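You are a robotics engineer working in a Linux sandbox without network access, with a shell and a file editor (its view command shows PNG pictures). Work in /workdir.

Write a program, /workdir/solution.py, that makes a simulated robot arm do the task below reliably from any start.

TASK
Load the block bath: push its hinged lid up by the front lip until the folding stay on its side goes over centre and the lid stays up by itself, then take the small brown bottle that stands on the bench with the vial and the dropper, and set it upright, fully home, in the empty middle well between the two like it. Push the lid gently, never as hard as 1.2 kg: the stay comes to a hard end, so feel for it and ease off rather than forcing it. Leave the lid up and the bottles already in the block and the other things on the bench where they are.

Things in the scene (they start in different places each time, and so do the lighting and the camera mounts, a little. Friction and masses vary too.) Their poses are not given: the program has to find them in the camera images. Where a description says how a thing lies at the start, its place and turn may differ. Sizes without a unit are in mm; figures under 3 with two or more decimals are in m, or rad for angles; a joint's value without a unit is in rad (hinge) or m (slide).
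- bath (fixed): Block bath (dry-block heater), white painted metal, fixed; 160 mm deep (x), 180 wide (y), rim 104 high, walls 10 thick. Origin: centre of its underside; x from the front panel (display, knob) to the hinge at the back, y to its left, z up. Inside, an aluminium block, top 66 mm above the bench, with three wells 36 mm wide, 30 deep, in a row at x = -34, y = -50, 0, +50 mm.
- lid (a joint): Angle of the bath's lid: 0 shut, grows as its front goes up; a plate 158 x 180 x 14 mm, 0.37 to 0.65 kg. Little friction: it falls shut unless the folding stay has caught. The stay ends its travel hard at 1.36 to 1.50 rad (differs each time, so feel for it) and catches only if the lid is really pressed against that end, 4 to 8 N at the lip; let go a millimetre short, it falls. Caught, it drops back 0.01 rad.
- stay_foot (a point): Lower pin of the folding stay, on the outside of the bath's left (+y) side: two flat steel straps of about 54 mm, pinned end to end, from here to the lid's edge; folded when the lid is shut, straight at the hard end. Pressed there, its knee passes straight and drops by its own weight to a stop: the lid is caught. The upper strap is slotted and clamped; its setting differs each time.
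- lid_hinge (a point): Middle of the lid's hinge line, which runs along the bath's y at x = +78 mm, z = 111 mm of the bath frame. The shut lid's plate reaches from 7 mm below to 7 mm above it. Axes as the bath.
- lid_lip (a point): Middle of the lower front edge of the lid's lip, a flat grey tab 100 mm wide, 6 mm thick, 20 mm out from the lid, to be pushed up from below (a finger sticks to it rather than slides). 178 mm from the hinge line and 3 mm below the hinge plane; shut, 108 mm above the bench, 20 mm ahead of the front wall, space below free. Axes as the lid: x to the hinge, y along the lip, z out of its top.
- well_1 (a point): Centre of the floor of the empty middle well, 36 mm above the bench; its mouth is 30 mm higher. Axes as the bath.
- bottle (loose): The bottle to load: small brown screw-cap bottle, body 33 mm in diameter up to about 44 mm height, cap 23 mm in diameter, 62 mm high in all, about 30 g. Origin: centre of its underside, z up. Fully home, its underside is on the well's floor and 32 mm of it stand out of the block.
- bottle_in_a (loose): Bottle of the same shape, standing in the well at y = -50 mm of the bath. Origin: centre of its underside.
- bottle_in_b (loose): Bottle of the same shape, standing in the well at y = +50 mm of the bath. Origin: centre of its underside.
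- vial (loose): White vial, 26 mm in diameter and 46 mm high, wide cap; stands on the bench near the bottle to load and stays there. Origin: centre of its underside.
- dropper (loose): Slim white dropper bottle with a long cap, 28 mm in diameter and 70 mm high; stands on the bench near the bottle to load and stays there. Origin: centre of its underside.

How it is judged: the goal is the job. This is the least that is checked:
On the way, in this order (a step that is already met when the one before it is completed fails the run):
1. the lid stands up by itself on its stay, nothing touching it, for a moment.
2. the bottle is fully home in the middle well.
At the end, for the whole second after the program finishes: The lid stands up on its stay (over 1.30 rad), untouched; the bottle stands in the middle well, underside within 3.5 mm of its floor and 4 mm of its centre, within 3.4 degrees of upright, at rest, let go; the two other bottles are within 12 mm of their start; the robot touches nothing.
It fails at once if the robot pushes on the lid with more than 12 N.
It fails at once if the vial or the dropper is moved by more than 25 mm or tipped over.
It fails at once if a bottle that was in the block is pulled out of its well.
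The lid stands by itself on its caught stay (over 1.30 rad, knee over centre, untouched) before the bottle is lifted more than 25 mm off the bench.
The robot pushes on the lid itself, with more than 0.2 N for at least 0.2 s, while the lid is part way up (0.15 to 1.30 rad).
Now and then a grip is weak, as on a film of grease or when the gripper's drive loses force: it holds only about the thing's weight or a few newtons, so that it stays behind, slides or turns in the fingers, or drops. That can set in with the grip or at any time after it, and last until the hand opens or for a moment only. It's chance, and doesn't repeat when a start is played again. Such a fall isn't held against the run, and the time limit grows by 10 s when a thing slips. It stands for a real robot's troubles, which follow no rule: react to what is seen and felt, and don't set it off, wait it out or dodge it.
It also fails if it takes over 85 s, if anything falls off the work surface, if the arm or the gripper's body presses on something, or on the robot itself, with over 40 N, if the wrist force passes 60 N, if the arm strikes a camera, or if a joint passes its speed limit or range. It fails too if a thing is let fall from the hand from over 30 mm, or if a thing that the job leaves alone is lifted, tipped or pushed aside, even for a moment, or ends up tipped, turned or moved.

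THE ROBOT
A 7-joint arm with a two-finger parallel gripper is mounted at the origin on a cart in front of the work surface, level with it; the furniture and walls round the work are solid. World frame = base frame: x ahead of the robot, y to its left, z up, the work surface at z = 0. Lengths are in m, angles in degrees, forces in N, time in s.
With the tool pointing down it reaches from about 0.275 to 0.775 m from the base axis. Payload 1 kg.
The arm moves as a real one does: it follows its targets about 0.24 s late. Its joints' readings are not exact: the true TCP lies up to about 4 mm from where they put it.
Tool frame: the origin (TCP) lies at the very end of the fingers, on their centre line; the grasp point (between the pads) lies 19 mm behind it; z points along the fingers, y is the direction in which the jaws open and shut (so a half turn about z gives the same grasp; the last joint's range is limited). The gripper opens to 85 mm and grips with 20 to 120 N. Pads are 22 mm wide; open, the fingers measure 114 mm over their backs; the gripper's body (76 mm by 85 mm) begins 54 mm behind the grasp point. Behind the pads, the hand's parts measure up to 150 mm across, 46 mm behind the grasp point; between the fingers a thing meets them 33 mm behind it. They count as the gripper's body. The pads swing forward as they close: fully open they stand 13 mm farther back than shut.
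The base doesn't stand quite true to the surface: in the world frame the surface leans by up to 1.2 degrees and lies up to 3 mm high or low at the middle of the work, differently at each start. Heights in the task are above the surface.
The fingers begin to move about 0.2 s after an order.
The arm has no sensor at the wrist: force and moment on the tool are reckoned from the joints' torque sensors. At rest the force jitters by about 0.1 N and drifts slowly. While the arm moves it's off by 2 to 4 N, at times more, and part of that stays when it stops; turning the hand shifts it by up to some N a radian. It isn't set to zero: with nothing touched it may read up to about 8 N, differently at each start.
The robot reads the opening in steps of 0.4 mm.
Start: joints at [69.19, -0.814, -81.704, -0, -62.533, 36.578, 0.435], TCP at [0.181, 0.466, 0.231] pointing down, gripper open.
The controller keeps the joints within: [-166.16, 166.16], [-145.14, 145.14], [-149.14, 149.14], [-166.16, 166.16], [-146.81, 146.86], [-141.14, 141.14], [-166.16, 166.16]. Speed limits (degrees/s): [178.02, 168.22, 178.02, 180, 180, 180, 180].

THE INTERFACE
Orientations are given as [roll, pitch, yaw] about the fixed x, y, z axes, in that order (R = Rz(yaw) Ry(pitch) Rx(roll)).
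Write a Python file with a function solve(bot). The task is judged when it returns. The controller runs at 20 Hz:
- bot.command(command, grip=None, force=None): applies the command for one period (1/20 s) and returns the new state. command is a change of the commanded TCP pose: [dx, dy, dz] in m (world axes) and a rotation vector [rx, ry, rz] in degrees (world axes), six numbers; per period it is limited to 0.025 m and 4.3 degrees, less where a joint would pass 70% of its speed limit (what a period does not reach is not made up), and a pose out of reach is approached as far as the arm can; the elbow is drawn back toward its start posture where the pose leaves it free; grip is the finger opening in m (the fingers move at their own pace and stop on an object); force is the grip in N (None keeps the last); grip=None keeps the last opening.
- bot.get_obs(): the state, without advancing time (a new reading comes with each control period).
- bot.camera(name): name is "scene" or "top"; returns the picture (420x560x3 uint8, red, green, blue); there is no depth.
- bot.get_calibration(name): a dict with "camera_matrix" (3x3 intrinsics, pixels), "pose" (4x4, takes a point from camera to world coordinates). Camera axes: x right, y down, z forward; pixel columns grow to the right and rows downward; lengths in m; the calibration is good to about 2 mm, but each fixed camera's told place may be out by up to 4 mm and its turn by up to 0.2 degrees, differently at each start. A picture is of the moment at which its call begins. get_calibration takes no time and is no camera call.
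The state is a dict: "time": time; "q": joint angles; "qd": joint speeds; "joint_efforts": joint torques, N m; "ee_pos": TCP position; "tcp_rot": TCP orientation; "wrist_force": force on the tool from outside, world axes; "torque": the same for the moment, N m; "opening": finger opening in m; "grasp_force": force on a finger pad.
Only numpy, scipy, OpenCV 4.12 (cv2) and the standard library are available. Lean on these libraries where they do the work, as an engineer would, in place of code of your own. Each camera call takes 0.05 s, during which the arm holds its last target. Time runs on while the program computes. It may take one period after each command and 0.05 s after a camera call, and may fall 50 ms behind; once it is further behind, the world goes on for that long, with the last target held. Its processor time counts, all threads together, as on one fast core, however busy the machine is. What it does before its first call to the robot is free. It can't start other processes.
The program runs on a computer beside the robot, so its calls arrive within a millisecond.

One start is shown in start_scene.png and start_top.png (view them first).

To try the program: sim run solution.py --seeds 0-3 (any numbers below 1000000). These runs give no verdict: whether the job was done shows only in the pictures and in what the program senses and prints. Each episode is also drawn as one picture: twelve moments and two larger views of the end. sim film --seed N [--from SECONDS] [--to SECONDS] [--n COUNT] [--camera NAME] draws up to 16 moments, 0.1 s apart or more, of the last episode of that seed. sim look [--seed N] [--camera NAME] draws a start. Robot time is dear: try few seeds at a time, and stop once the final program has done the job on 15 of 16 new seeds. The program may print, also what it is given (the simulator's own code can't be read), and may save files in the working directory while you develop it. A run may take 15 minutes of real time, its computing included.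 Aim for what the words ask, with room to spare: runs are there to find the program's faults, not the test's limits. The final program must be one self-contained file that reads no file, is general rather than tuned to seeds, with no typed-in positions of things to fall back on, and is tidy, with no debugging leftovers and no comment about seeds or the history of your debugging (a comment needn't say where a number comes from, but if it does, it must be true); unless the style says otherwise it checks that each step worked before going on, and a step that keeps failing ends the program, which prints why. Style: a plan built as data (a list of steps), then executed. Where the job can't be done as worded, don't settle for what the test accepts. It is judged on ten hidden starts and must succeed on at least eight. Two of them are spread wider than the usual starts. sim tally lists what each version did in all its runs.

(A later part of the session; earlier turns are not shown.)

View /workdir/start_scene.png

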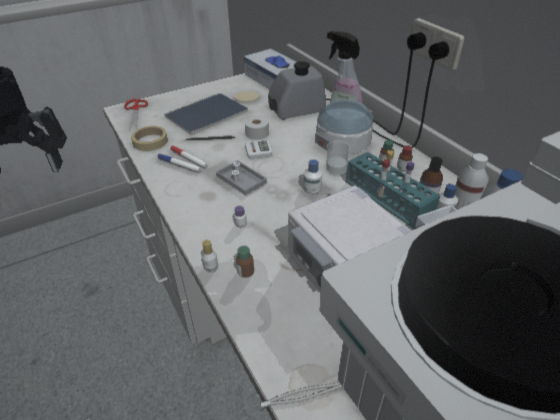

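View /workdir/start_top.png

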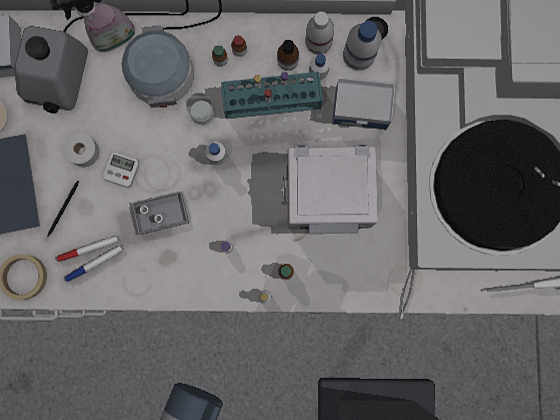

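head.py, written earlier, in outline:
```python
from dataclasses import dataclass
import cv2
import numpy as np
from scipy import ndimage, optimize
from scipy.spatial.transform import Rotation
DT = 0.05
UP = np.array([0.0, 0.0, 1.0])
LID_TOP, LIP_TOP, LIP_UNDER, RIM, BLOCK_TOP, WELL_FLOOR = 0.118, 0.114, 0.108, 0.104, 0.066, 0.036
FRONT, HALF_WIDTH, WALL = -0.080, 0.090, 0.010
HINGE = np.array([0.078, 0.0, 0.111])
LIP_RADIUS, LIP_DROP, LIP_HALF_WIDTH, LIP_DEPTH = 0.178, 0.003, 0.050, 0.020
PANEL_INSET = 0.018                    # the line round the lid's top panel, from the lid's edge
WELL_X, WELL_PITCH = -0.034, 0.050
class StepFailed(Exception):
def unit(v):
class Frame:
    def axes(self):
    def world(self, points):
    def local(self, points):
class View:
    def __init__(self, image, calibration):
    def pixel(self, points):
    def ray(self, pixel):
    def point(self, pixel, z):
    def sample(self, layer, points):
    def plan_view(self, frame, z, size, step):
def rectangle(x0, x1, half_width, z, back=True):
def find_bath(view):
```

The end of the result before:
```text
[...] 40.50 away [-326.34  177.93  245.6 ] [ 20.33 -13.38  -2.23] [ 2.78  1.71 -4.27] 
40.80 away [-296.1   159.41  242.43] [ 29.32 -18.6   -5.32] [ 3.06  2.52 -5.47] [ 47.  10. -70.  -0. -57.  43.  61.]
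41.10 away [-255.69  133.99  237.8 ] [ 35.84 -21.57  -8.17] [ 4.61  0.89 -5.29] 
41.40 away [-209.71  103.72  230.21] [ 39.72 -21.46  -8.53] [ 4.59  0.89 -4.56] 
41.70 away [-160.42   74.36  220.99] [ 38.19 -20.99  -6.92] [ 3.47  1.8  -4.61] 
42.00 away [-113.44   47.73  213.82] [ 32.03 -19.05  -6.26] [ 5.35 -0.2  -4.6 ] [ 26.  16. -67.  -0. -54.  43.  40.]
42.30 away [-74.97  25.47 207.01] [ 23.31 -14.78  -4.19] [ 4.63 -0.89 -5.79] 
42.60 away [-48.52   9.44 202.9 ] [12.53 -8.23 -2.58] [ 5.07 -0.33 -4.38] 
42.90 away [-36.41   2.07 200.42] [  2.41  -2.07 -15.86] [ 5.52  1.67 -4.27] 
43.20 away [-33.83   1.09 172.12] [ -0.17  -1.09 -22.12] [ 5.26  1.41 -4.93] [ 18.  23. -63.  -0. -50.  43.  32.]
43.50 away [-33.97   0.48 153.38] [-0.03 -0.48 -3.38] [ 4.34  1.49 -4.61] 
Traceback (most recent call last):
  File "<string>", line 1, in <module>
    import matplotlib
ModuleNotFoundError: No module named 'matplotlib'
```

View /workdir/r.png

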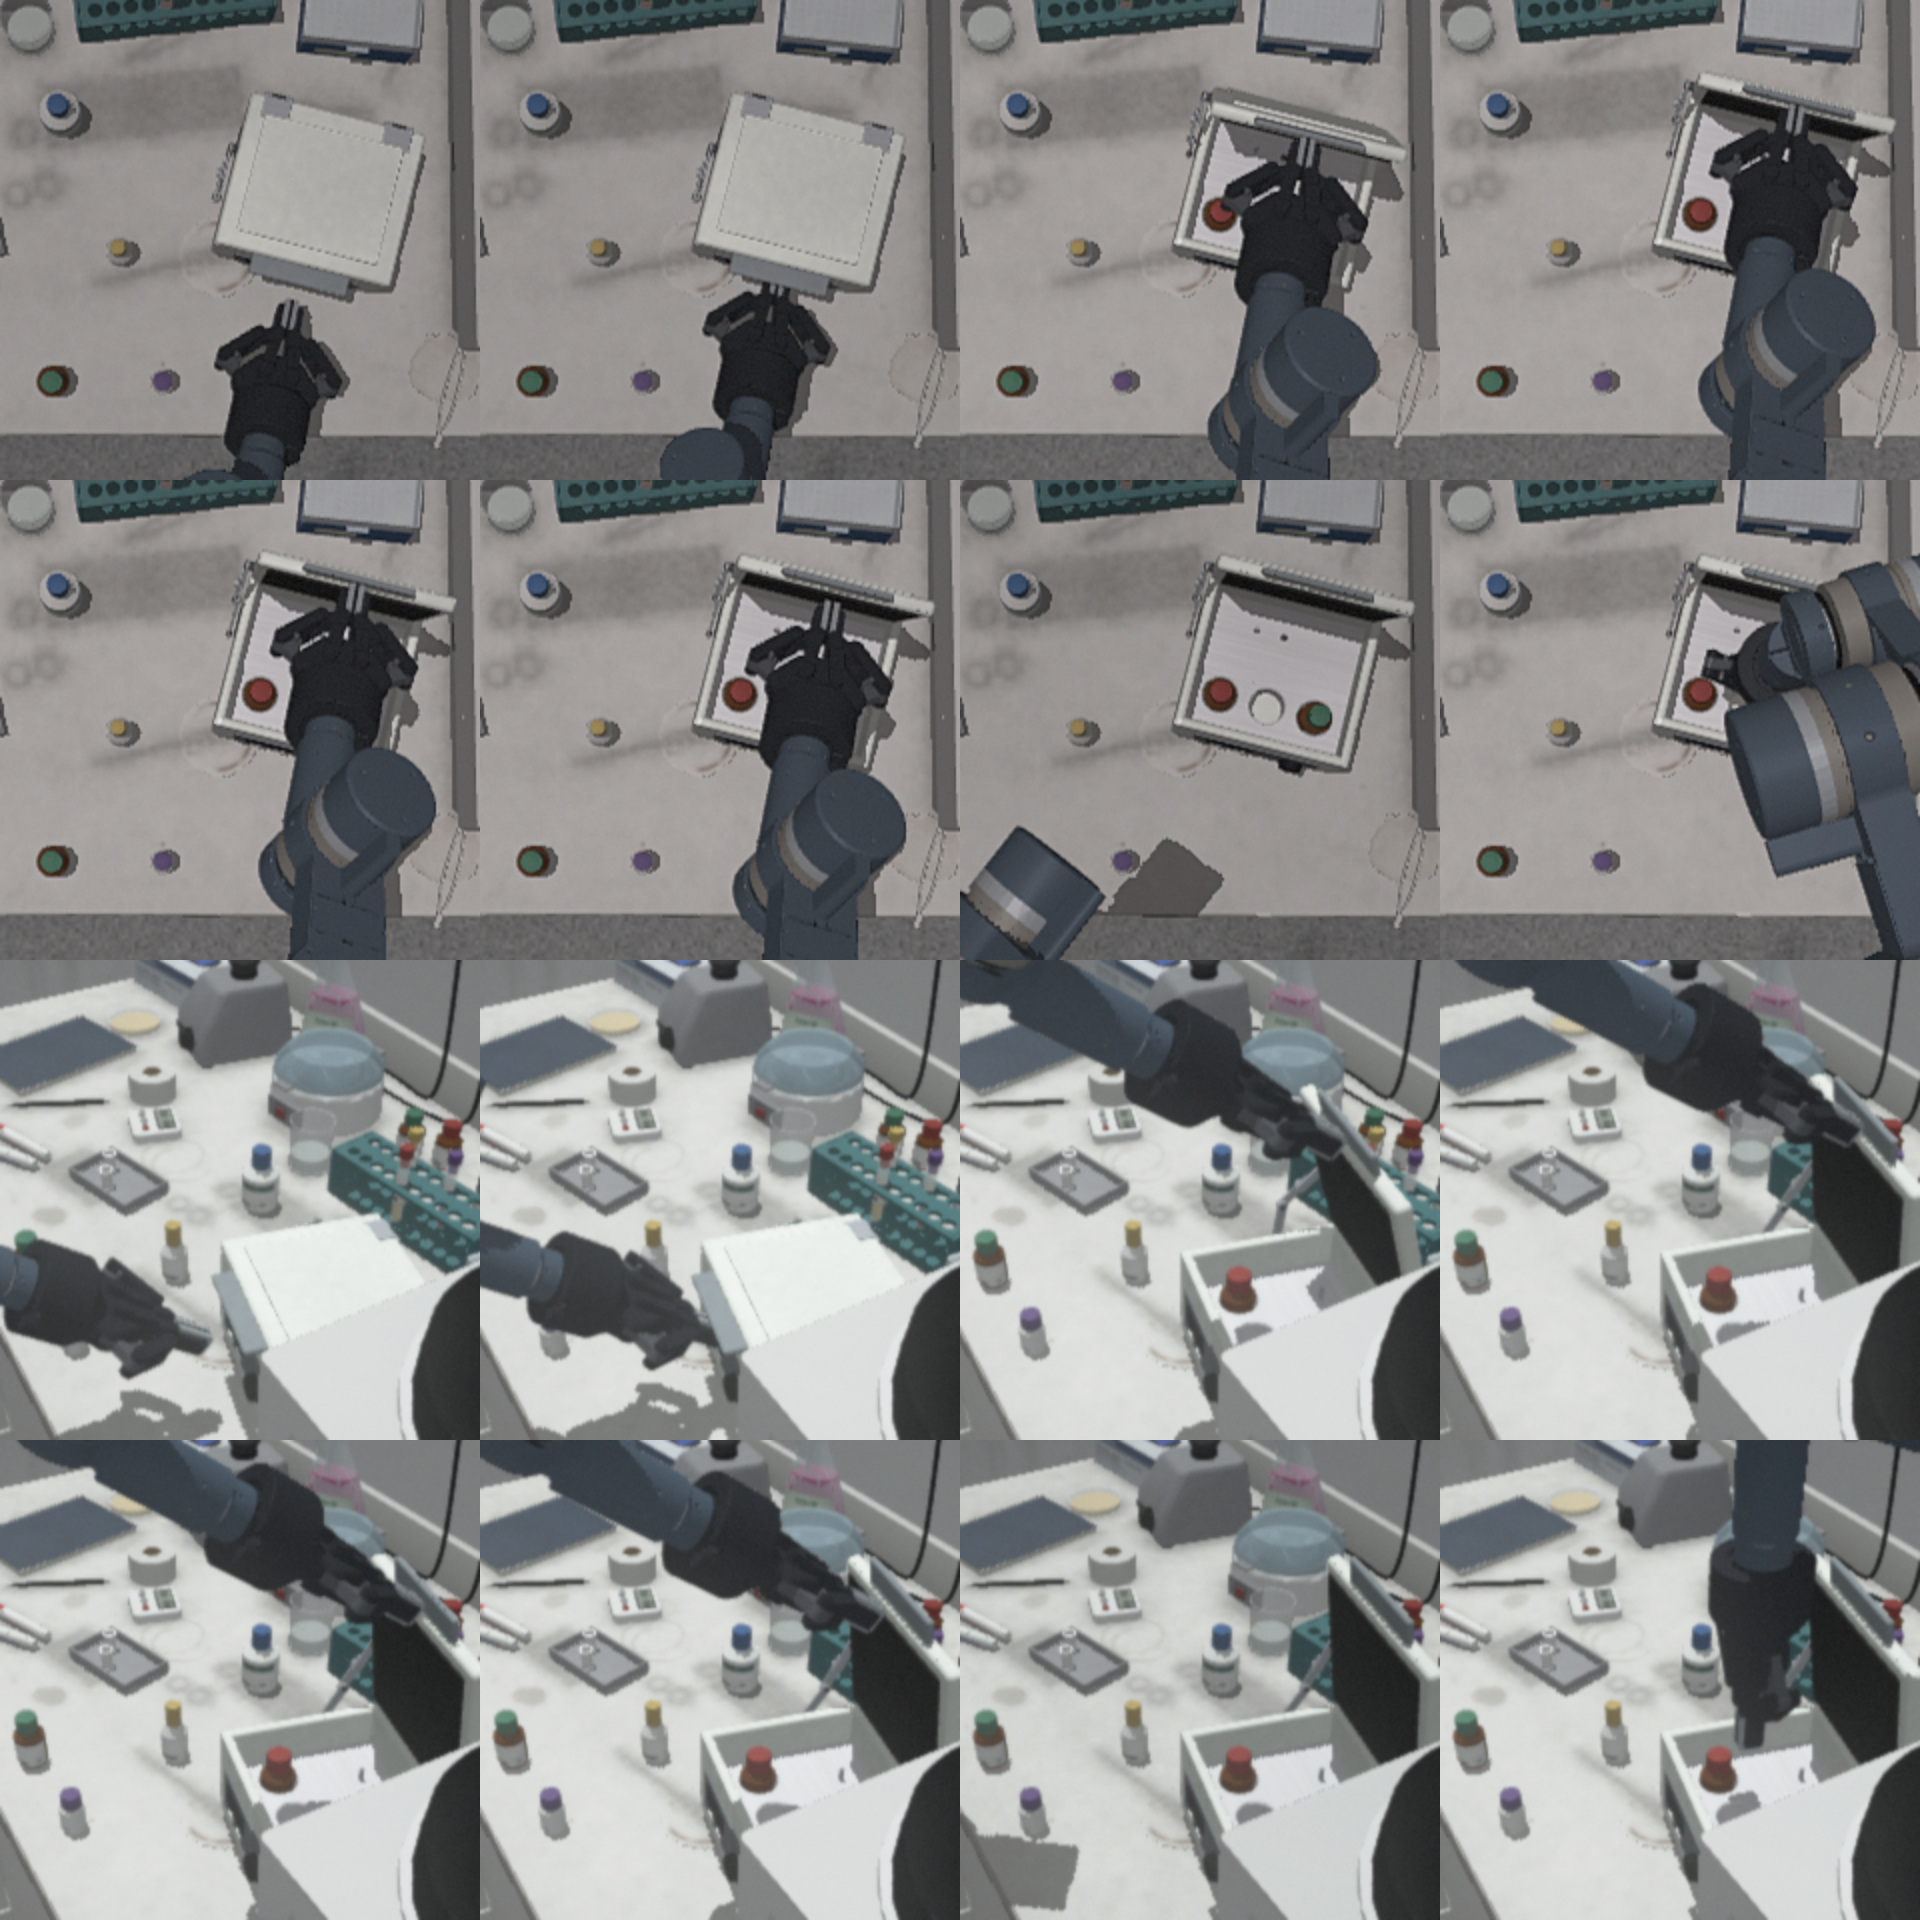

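```bash
cd /workdir; cat > t2.py <<'E'
import pickle
from head import *
log,ims,o,yaw,ct,cs=pickle.load(open('d/ex.pkl','rb'));b=Frame(o,yaw)
t,ob,top,sc=ims[0];R=Rotation.from_euler('xyz',ob['tcp_rot'],degrees=True);tip=ob['ee_pos']+R.apply([.011,0,0])
v=View(top,ct);a=v.plan_view(Frame(tip*[1,1,0],yaw),tip[2],801,.0002)[::-1,::-1,::-1].copy()*1.6
cv2.drawMarker(a,(400,400),(0,0,255))
v=View(ims[6][2],ct);c=v.plan_view(Frame(b.world([-.034,0,0]),yaw),.066,801,.00025)[::-1,::-1,::-1].copy()
cv2.circle(c,(400,400),72,(0,0,255))
cv2.imwrite('r.png',np.clip(np.hstack([a,c]),0,255).astype(np.uint8))
np.set_printoptions(precision=3,suppress=True)
for l in log[560:610:3]: print(l['tag'],l['wrist_force'],l['torque'],l['opening'],l['grasp_force'])
E
python3 t2.py
```

View /workdir/r.png

```text
hold [-2.125  0.435 -0.349] [ 0.118  0.857 -0.141] 0.0 2.4886942701414227
hold [-2.938  0.454 -0.143] [ 0.116  0.89  -0.178] 0.0 2.7907501836307347
hold [-3.217  0.37  -0.078] [ 0.102  0.904 -0.182] 0.0 2.876034085638821
hold [-3.31   0.404 -0.097] [ 0.098  0.917 -0.189] 0.0 2.905018168967217
hold [-3.239  0.333 -0.104] [ 0.105  0.923 -0.205] 0.0 2.915300780441612
hold [-3.31   0.362 -0.126] [ 0.107  0.923 -0.202] 0.0 2.9189973045140505
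press [-3.333  0.351 -0.099] [ 0.098  0.928 -0.189] 0.0 2.924012867733836
press [-3.469  0.639 -0.336] [ 0.145  0.959 -0.148] 0.0 3.00630273995921
press [-3.429  0.617 -0.404] [ 0.135  0.985 -0.175] 0.0 3.0706092319451272
press [-3.499  0.737 -0.488] [ 0.159  1.004 -0.152] 0.0 3.092190600000322
press [-3.415  0.782 -0.523] [ 0.165  1.017 -0.144] 0.0 3.1144827674143016
press [-4.106  0.22  -0.107] [ 0.107  1.    -0.251] 0.0 3.4104081918485463
press [-4.306  0.523  0.186] [ 0.123  0.982 -0.228] 0.0 3.535601031035185
press [-4.248  0.572  0.216] [ 0.119  0.976 -0.222] 0.0 3.547954517416656
press [-4.356  0.221  0.604] [ 0.069  0.929 -0.273] 0.0 3.5585871222428977
press [-4.463  0.523  0.734] [ 0.107  0.916 -0.241] 0.0 3.678580904379487
press [-4.53   0.599  0.699] [ 0.106  0.94  -0.229] 0.0 3.723411443643272
```

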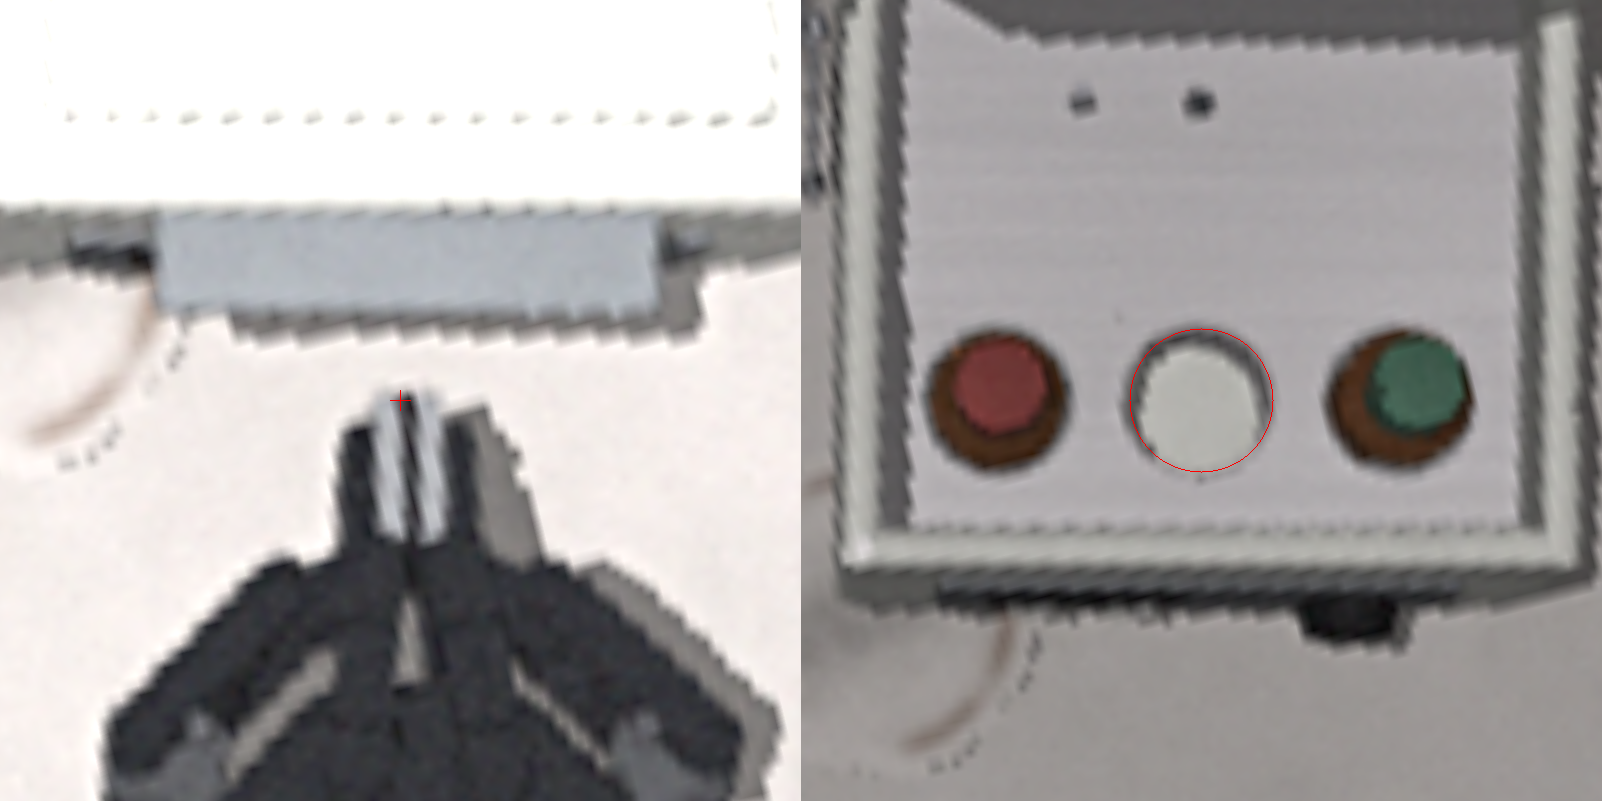

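```bash
cd /workdir; cat > t2.py <<'E'
import pickle
from head import *
log,ims,o,yaw,ct,cs=pickle.load(open('d/ex.pkl','rb'));b=Frame(o,yaw)
np.set_printoptions(precision=2,suppress=True)
for l in log[:30:2]+log[160:205:3]+log[225:380:6]+log[380:545:20]+log[545:680:4]: print(round(l['time'],2),l['tag'],l['wrist_force']@b.axes,round(l['opening'],4),round(l['grasp_force'],2))
E
python3 t2.py
```

```text
0.5  [ 1.9   3.05 -4.45] 0.0854 0.0
0.6 go [ 1.89  3.05 -4.6 ] 0.0854 0.0
0.7 go [ 1.87  2.96 -4.94] 0.0797 0.0
0.8 go [ 1.43  3.83 -4.87] 0.0664 0.0
0.9 go [ 1.48  4.01 -4.28] 0.0517 0.0
1.0 go [ 1.82  4.69 -4.58] 0.0363 0.0
1.1 go [ 1.36  4.05 -4.64] 0.0201 0.0
1.2 go [ 1.56  5.14 -4.96] 0.0047 0.0
1.3 go [ 0.52  3.37 -2.88] 0.0 0.0
1.4 go [ 0.39  5.69 -5.57] 0.0 0.0
1.5 go [ 0.94  5.3  -4.84] 0.0 0.0
1.6 go [ 0.94  5.5  -4.91] 0.0 0.0
1.7 go [ 0.37  4.   -4.7 ] 0.0 0.0
1.8 go [ 2.45  3.68 -4.88] 0.0 0.0
1.9 go [ 2.59  3.78 -4.6 ] 0.0 0.0
8.6 wall [ 3.63  0.87 -1.6 ] 0.0 0.0
8.75 wall [ 3.43  1.06 -1.63] 0.0 0.0
8.9 wall [ 3.23  0.98 -1.6 ] 0.0 0.0
9.05 wall [ 2.69  0.01 -1.61] 0.0 0.0
9.2 wall [ 2.83 -0.11 -1.08] 0.0 0.0
9.35 wall [ 3.17  0.24 -0.87] 0.0 0.0
9.5 hold [-11.64  -1.66   4.78] -0.0 7.39
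9.65 hold [-27.42  -5.2   11.56] 0.0 15.21
9.8 hold [-32.62  -6.44  13.75] 0.0 17.88
9.95 hold [-34.42  -6.96  14.81] 0.0 18.78
10.1 hold [-35.13  -7.18  15.13] 0.0 19.09
10.25 hold [-35.36  -7.25  15.28] 0.0 19.22
10.4 hold [-35.43  -7.29  15.32] 0.0 19.29
10.65 back [-35.52  -7.3   15.45] 0.0 19.34
10.8 back [-31.01  -8.64  14.18] 0.0 17.17
11.95 lift [ 4.99  0.14 -3.85] 0.0 0.0
12.25 lift [ 4.35  0.26 -4.02] 0.0 0.0
12.55 lift [ 4.35  0.64 -3.58] 0.0 0.0
12.85 lift [ 2.3  -1.39 -6.24] 0.0 1.91
13.15 lift [ 2.41 -2.8  -5.77] 0.0 2.03
13.45 lift [ 1.25 -3.3  -5.5 ] 0.0 1.73
13.75 lift [ 3.35 -2.9  -5.98] 0.0 1.45
14.05 arc [ 2.7  -0.63 -5.64] 0.0 1.28
14.35 arc [ 2.99 -1.2  -5.8 ] 0.0 1.28
14.65 arc [ 0.28 -0.01 -6.09] 0.0 1.87
14.95 arc [ 1.65  2.65 -5.41] -0.0 1.57
15.25 arc [ 2.16  1.44 -4.3 ] -0.0 1.35
15.55 arc [ 2.5  -0.27 -6.39] -0.0 1.26
15.85 arc [ 1.91  2.06 -5.5 ] -0.0 1.3
16.15 arc [ 2.47  0.84 -6.5 ] -0.0 1.24
16.45 arc [ 2.5  -0.8  -5.03] 0.0 1.1
16.75 arc [-0.66  0.53 -3.32] 0.0 1.06
17.05 arc [ 1.17  0.16 -1.22] -0.0 0.94
17.35 arc [ 1.47 -0.34 -2.08] -0.0 0.82
17.65 arc [ 0.46 -1.76 -5.31] -0.0 0.69
17.95 rest [ 1.53  1.27 -3.1 ] -0.0 0.53
18.25 rest [ 1.99  0.93 -2.94] -0.0 0.51
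18.55 rest [ 2.56  0.4  -2.96] 0.0 0.5
18.95 creep [ 2.66 -0.22 -3.37] 0.0 0.5
19.25 creep [ 2.33  0.22 -2.1 ] 0.0 0.51
19.55 creep [ 3.04  0.46 -3.34] 0.0 0.47
19.8 creep [ 2.58  0.39 -1.39] 0.0 0.49
20.8 creep [ 3.03  0.94 -1.16] -0.0 0.46
21.8 creep [ 2.76  2.12 -1.4 ] -0.0 0.43
22.8 creep [ 2.8   2.53 -1.77] -0.0 0.4
23.8 creep [ 2.5   1.29 -1.75] 0.0 0.37
24.8 creep [ 2.21  1.52 -1.9 ] 0.0 0.34
25.8 creep [ 2.34  0.8  -1.58] 0.0 0.3
26.8 creep [ 2.33 -0.64 -1.7 ] 0.0 0.26
27.8 creep [ 2.27 -0.39 -1.84] 0.0 0.21
28.05 creep [ 1.99 -0.22 -1.73] 0.0 0.17
28.25 creep [ 2.21 -0.39 -1.94] 0.0 0.04
28.45 creep [ 0.57 -0.33 -1.26] 0.0 0.94
28.65 creep [-0.57 -0.43 -0.68] 0.0 1.83
28.85 hold [-2.66 -0.   -0.43] 0.0 2.63
29.05 hold [-3.22 -0.31 -0.14] 0.0 2.86
29.25 hold [-3.31 -0.42 -0.1 ] 0.0 2.91
29.45 hold [-3.34 -0.43 -0.1 ] 0.0 2.92
29.65 hold [-3.24 -0.44 -0.2 ] 0.0 2.92
29.95 press [-3.52 -0.23 -0.34] 0.0 3.01
30.15 press [-3.51 -0.22 -0.41] 0.0 3.08
30.35 press [-3.49 -0.1  -0.55] 0.0 3.1
30.55 press [-4.04 -0.79 -0.11] 0.0 3.41
30.75 press [-4.37 -0.52  0.23] 0.0 3.54
30.95 press [-4.41 -0.66  0.88] 0.0 3.51
31.15 press [-4.46 -0.58  0.73] 0.0 3.68
31.35 press [-4.51 -0.51  0.62] 0.0 3.73
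31.55 press [-4.76 -0.95  0.76] 0.0 3.82
31.75 press [-5.22 -0.83  0.95] 0.0 4.01
31.95 press [-5.13 -0.8   1.04] 0.0 4.05
32.15 press [-5.27 -0.67  1.17] 0.0 4.16
32.35 press [-5.86 -0.84  1.32] 0.0 4.29
32.55 press [-5.79 -0.88  1.19] 0.0 4.34
32.75 press [-6.18 -0.84  1.55] 0.0 4.54
32.95 press [-6.63 -0.95  1.58] 0.0 4.64
33.25 ease [-6.73 -0.9   1.73] 0.0 4.66
33.45 ease [-6.72 -0.87  1.71] 0.0 4.66
33.65 ease [-6.66 -0.67  1.6 ] 0.0 4.65
33.85 ease [-3.48 -2.94  3.61] -0.0 3.24
34.05 ease [ 3.52 -0.94  1.87] -0.0 0.96
34.25 ease [ 4.78 -0.44 -0.22] 0.0 0.0
34.45 ease [ 5.67 -0.87 -0.63] 0.0 0.0
34.65 ease [ 5.78 -0.08  0.38] 0.0 0.0
34.85 ease [ 5.75 -0.31  0.46] 0.0 0.0
```

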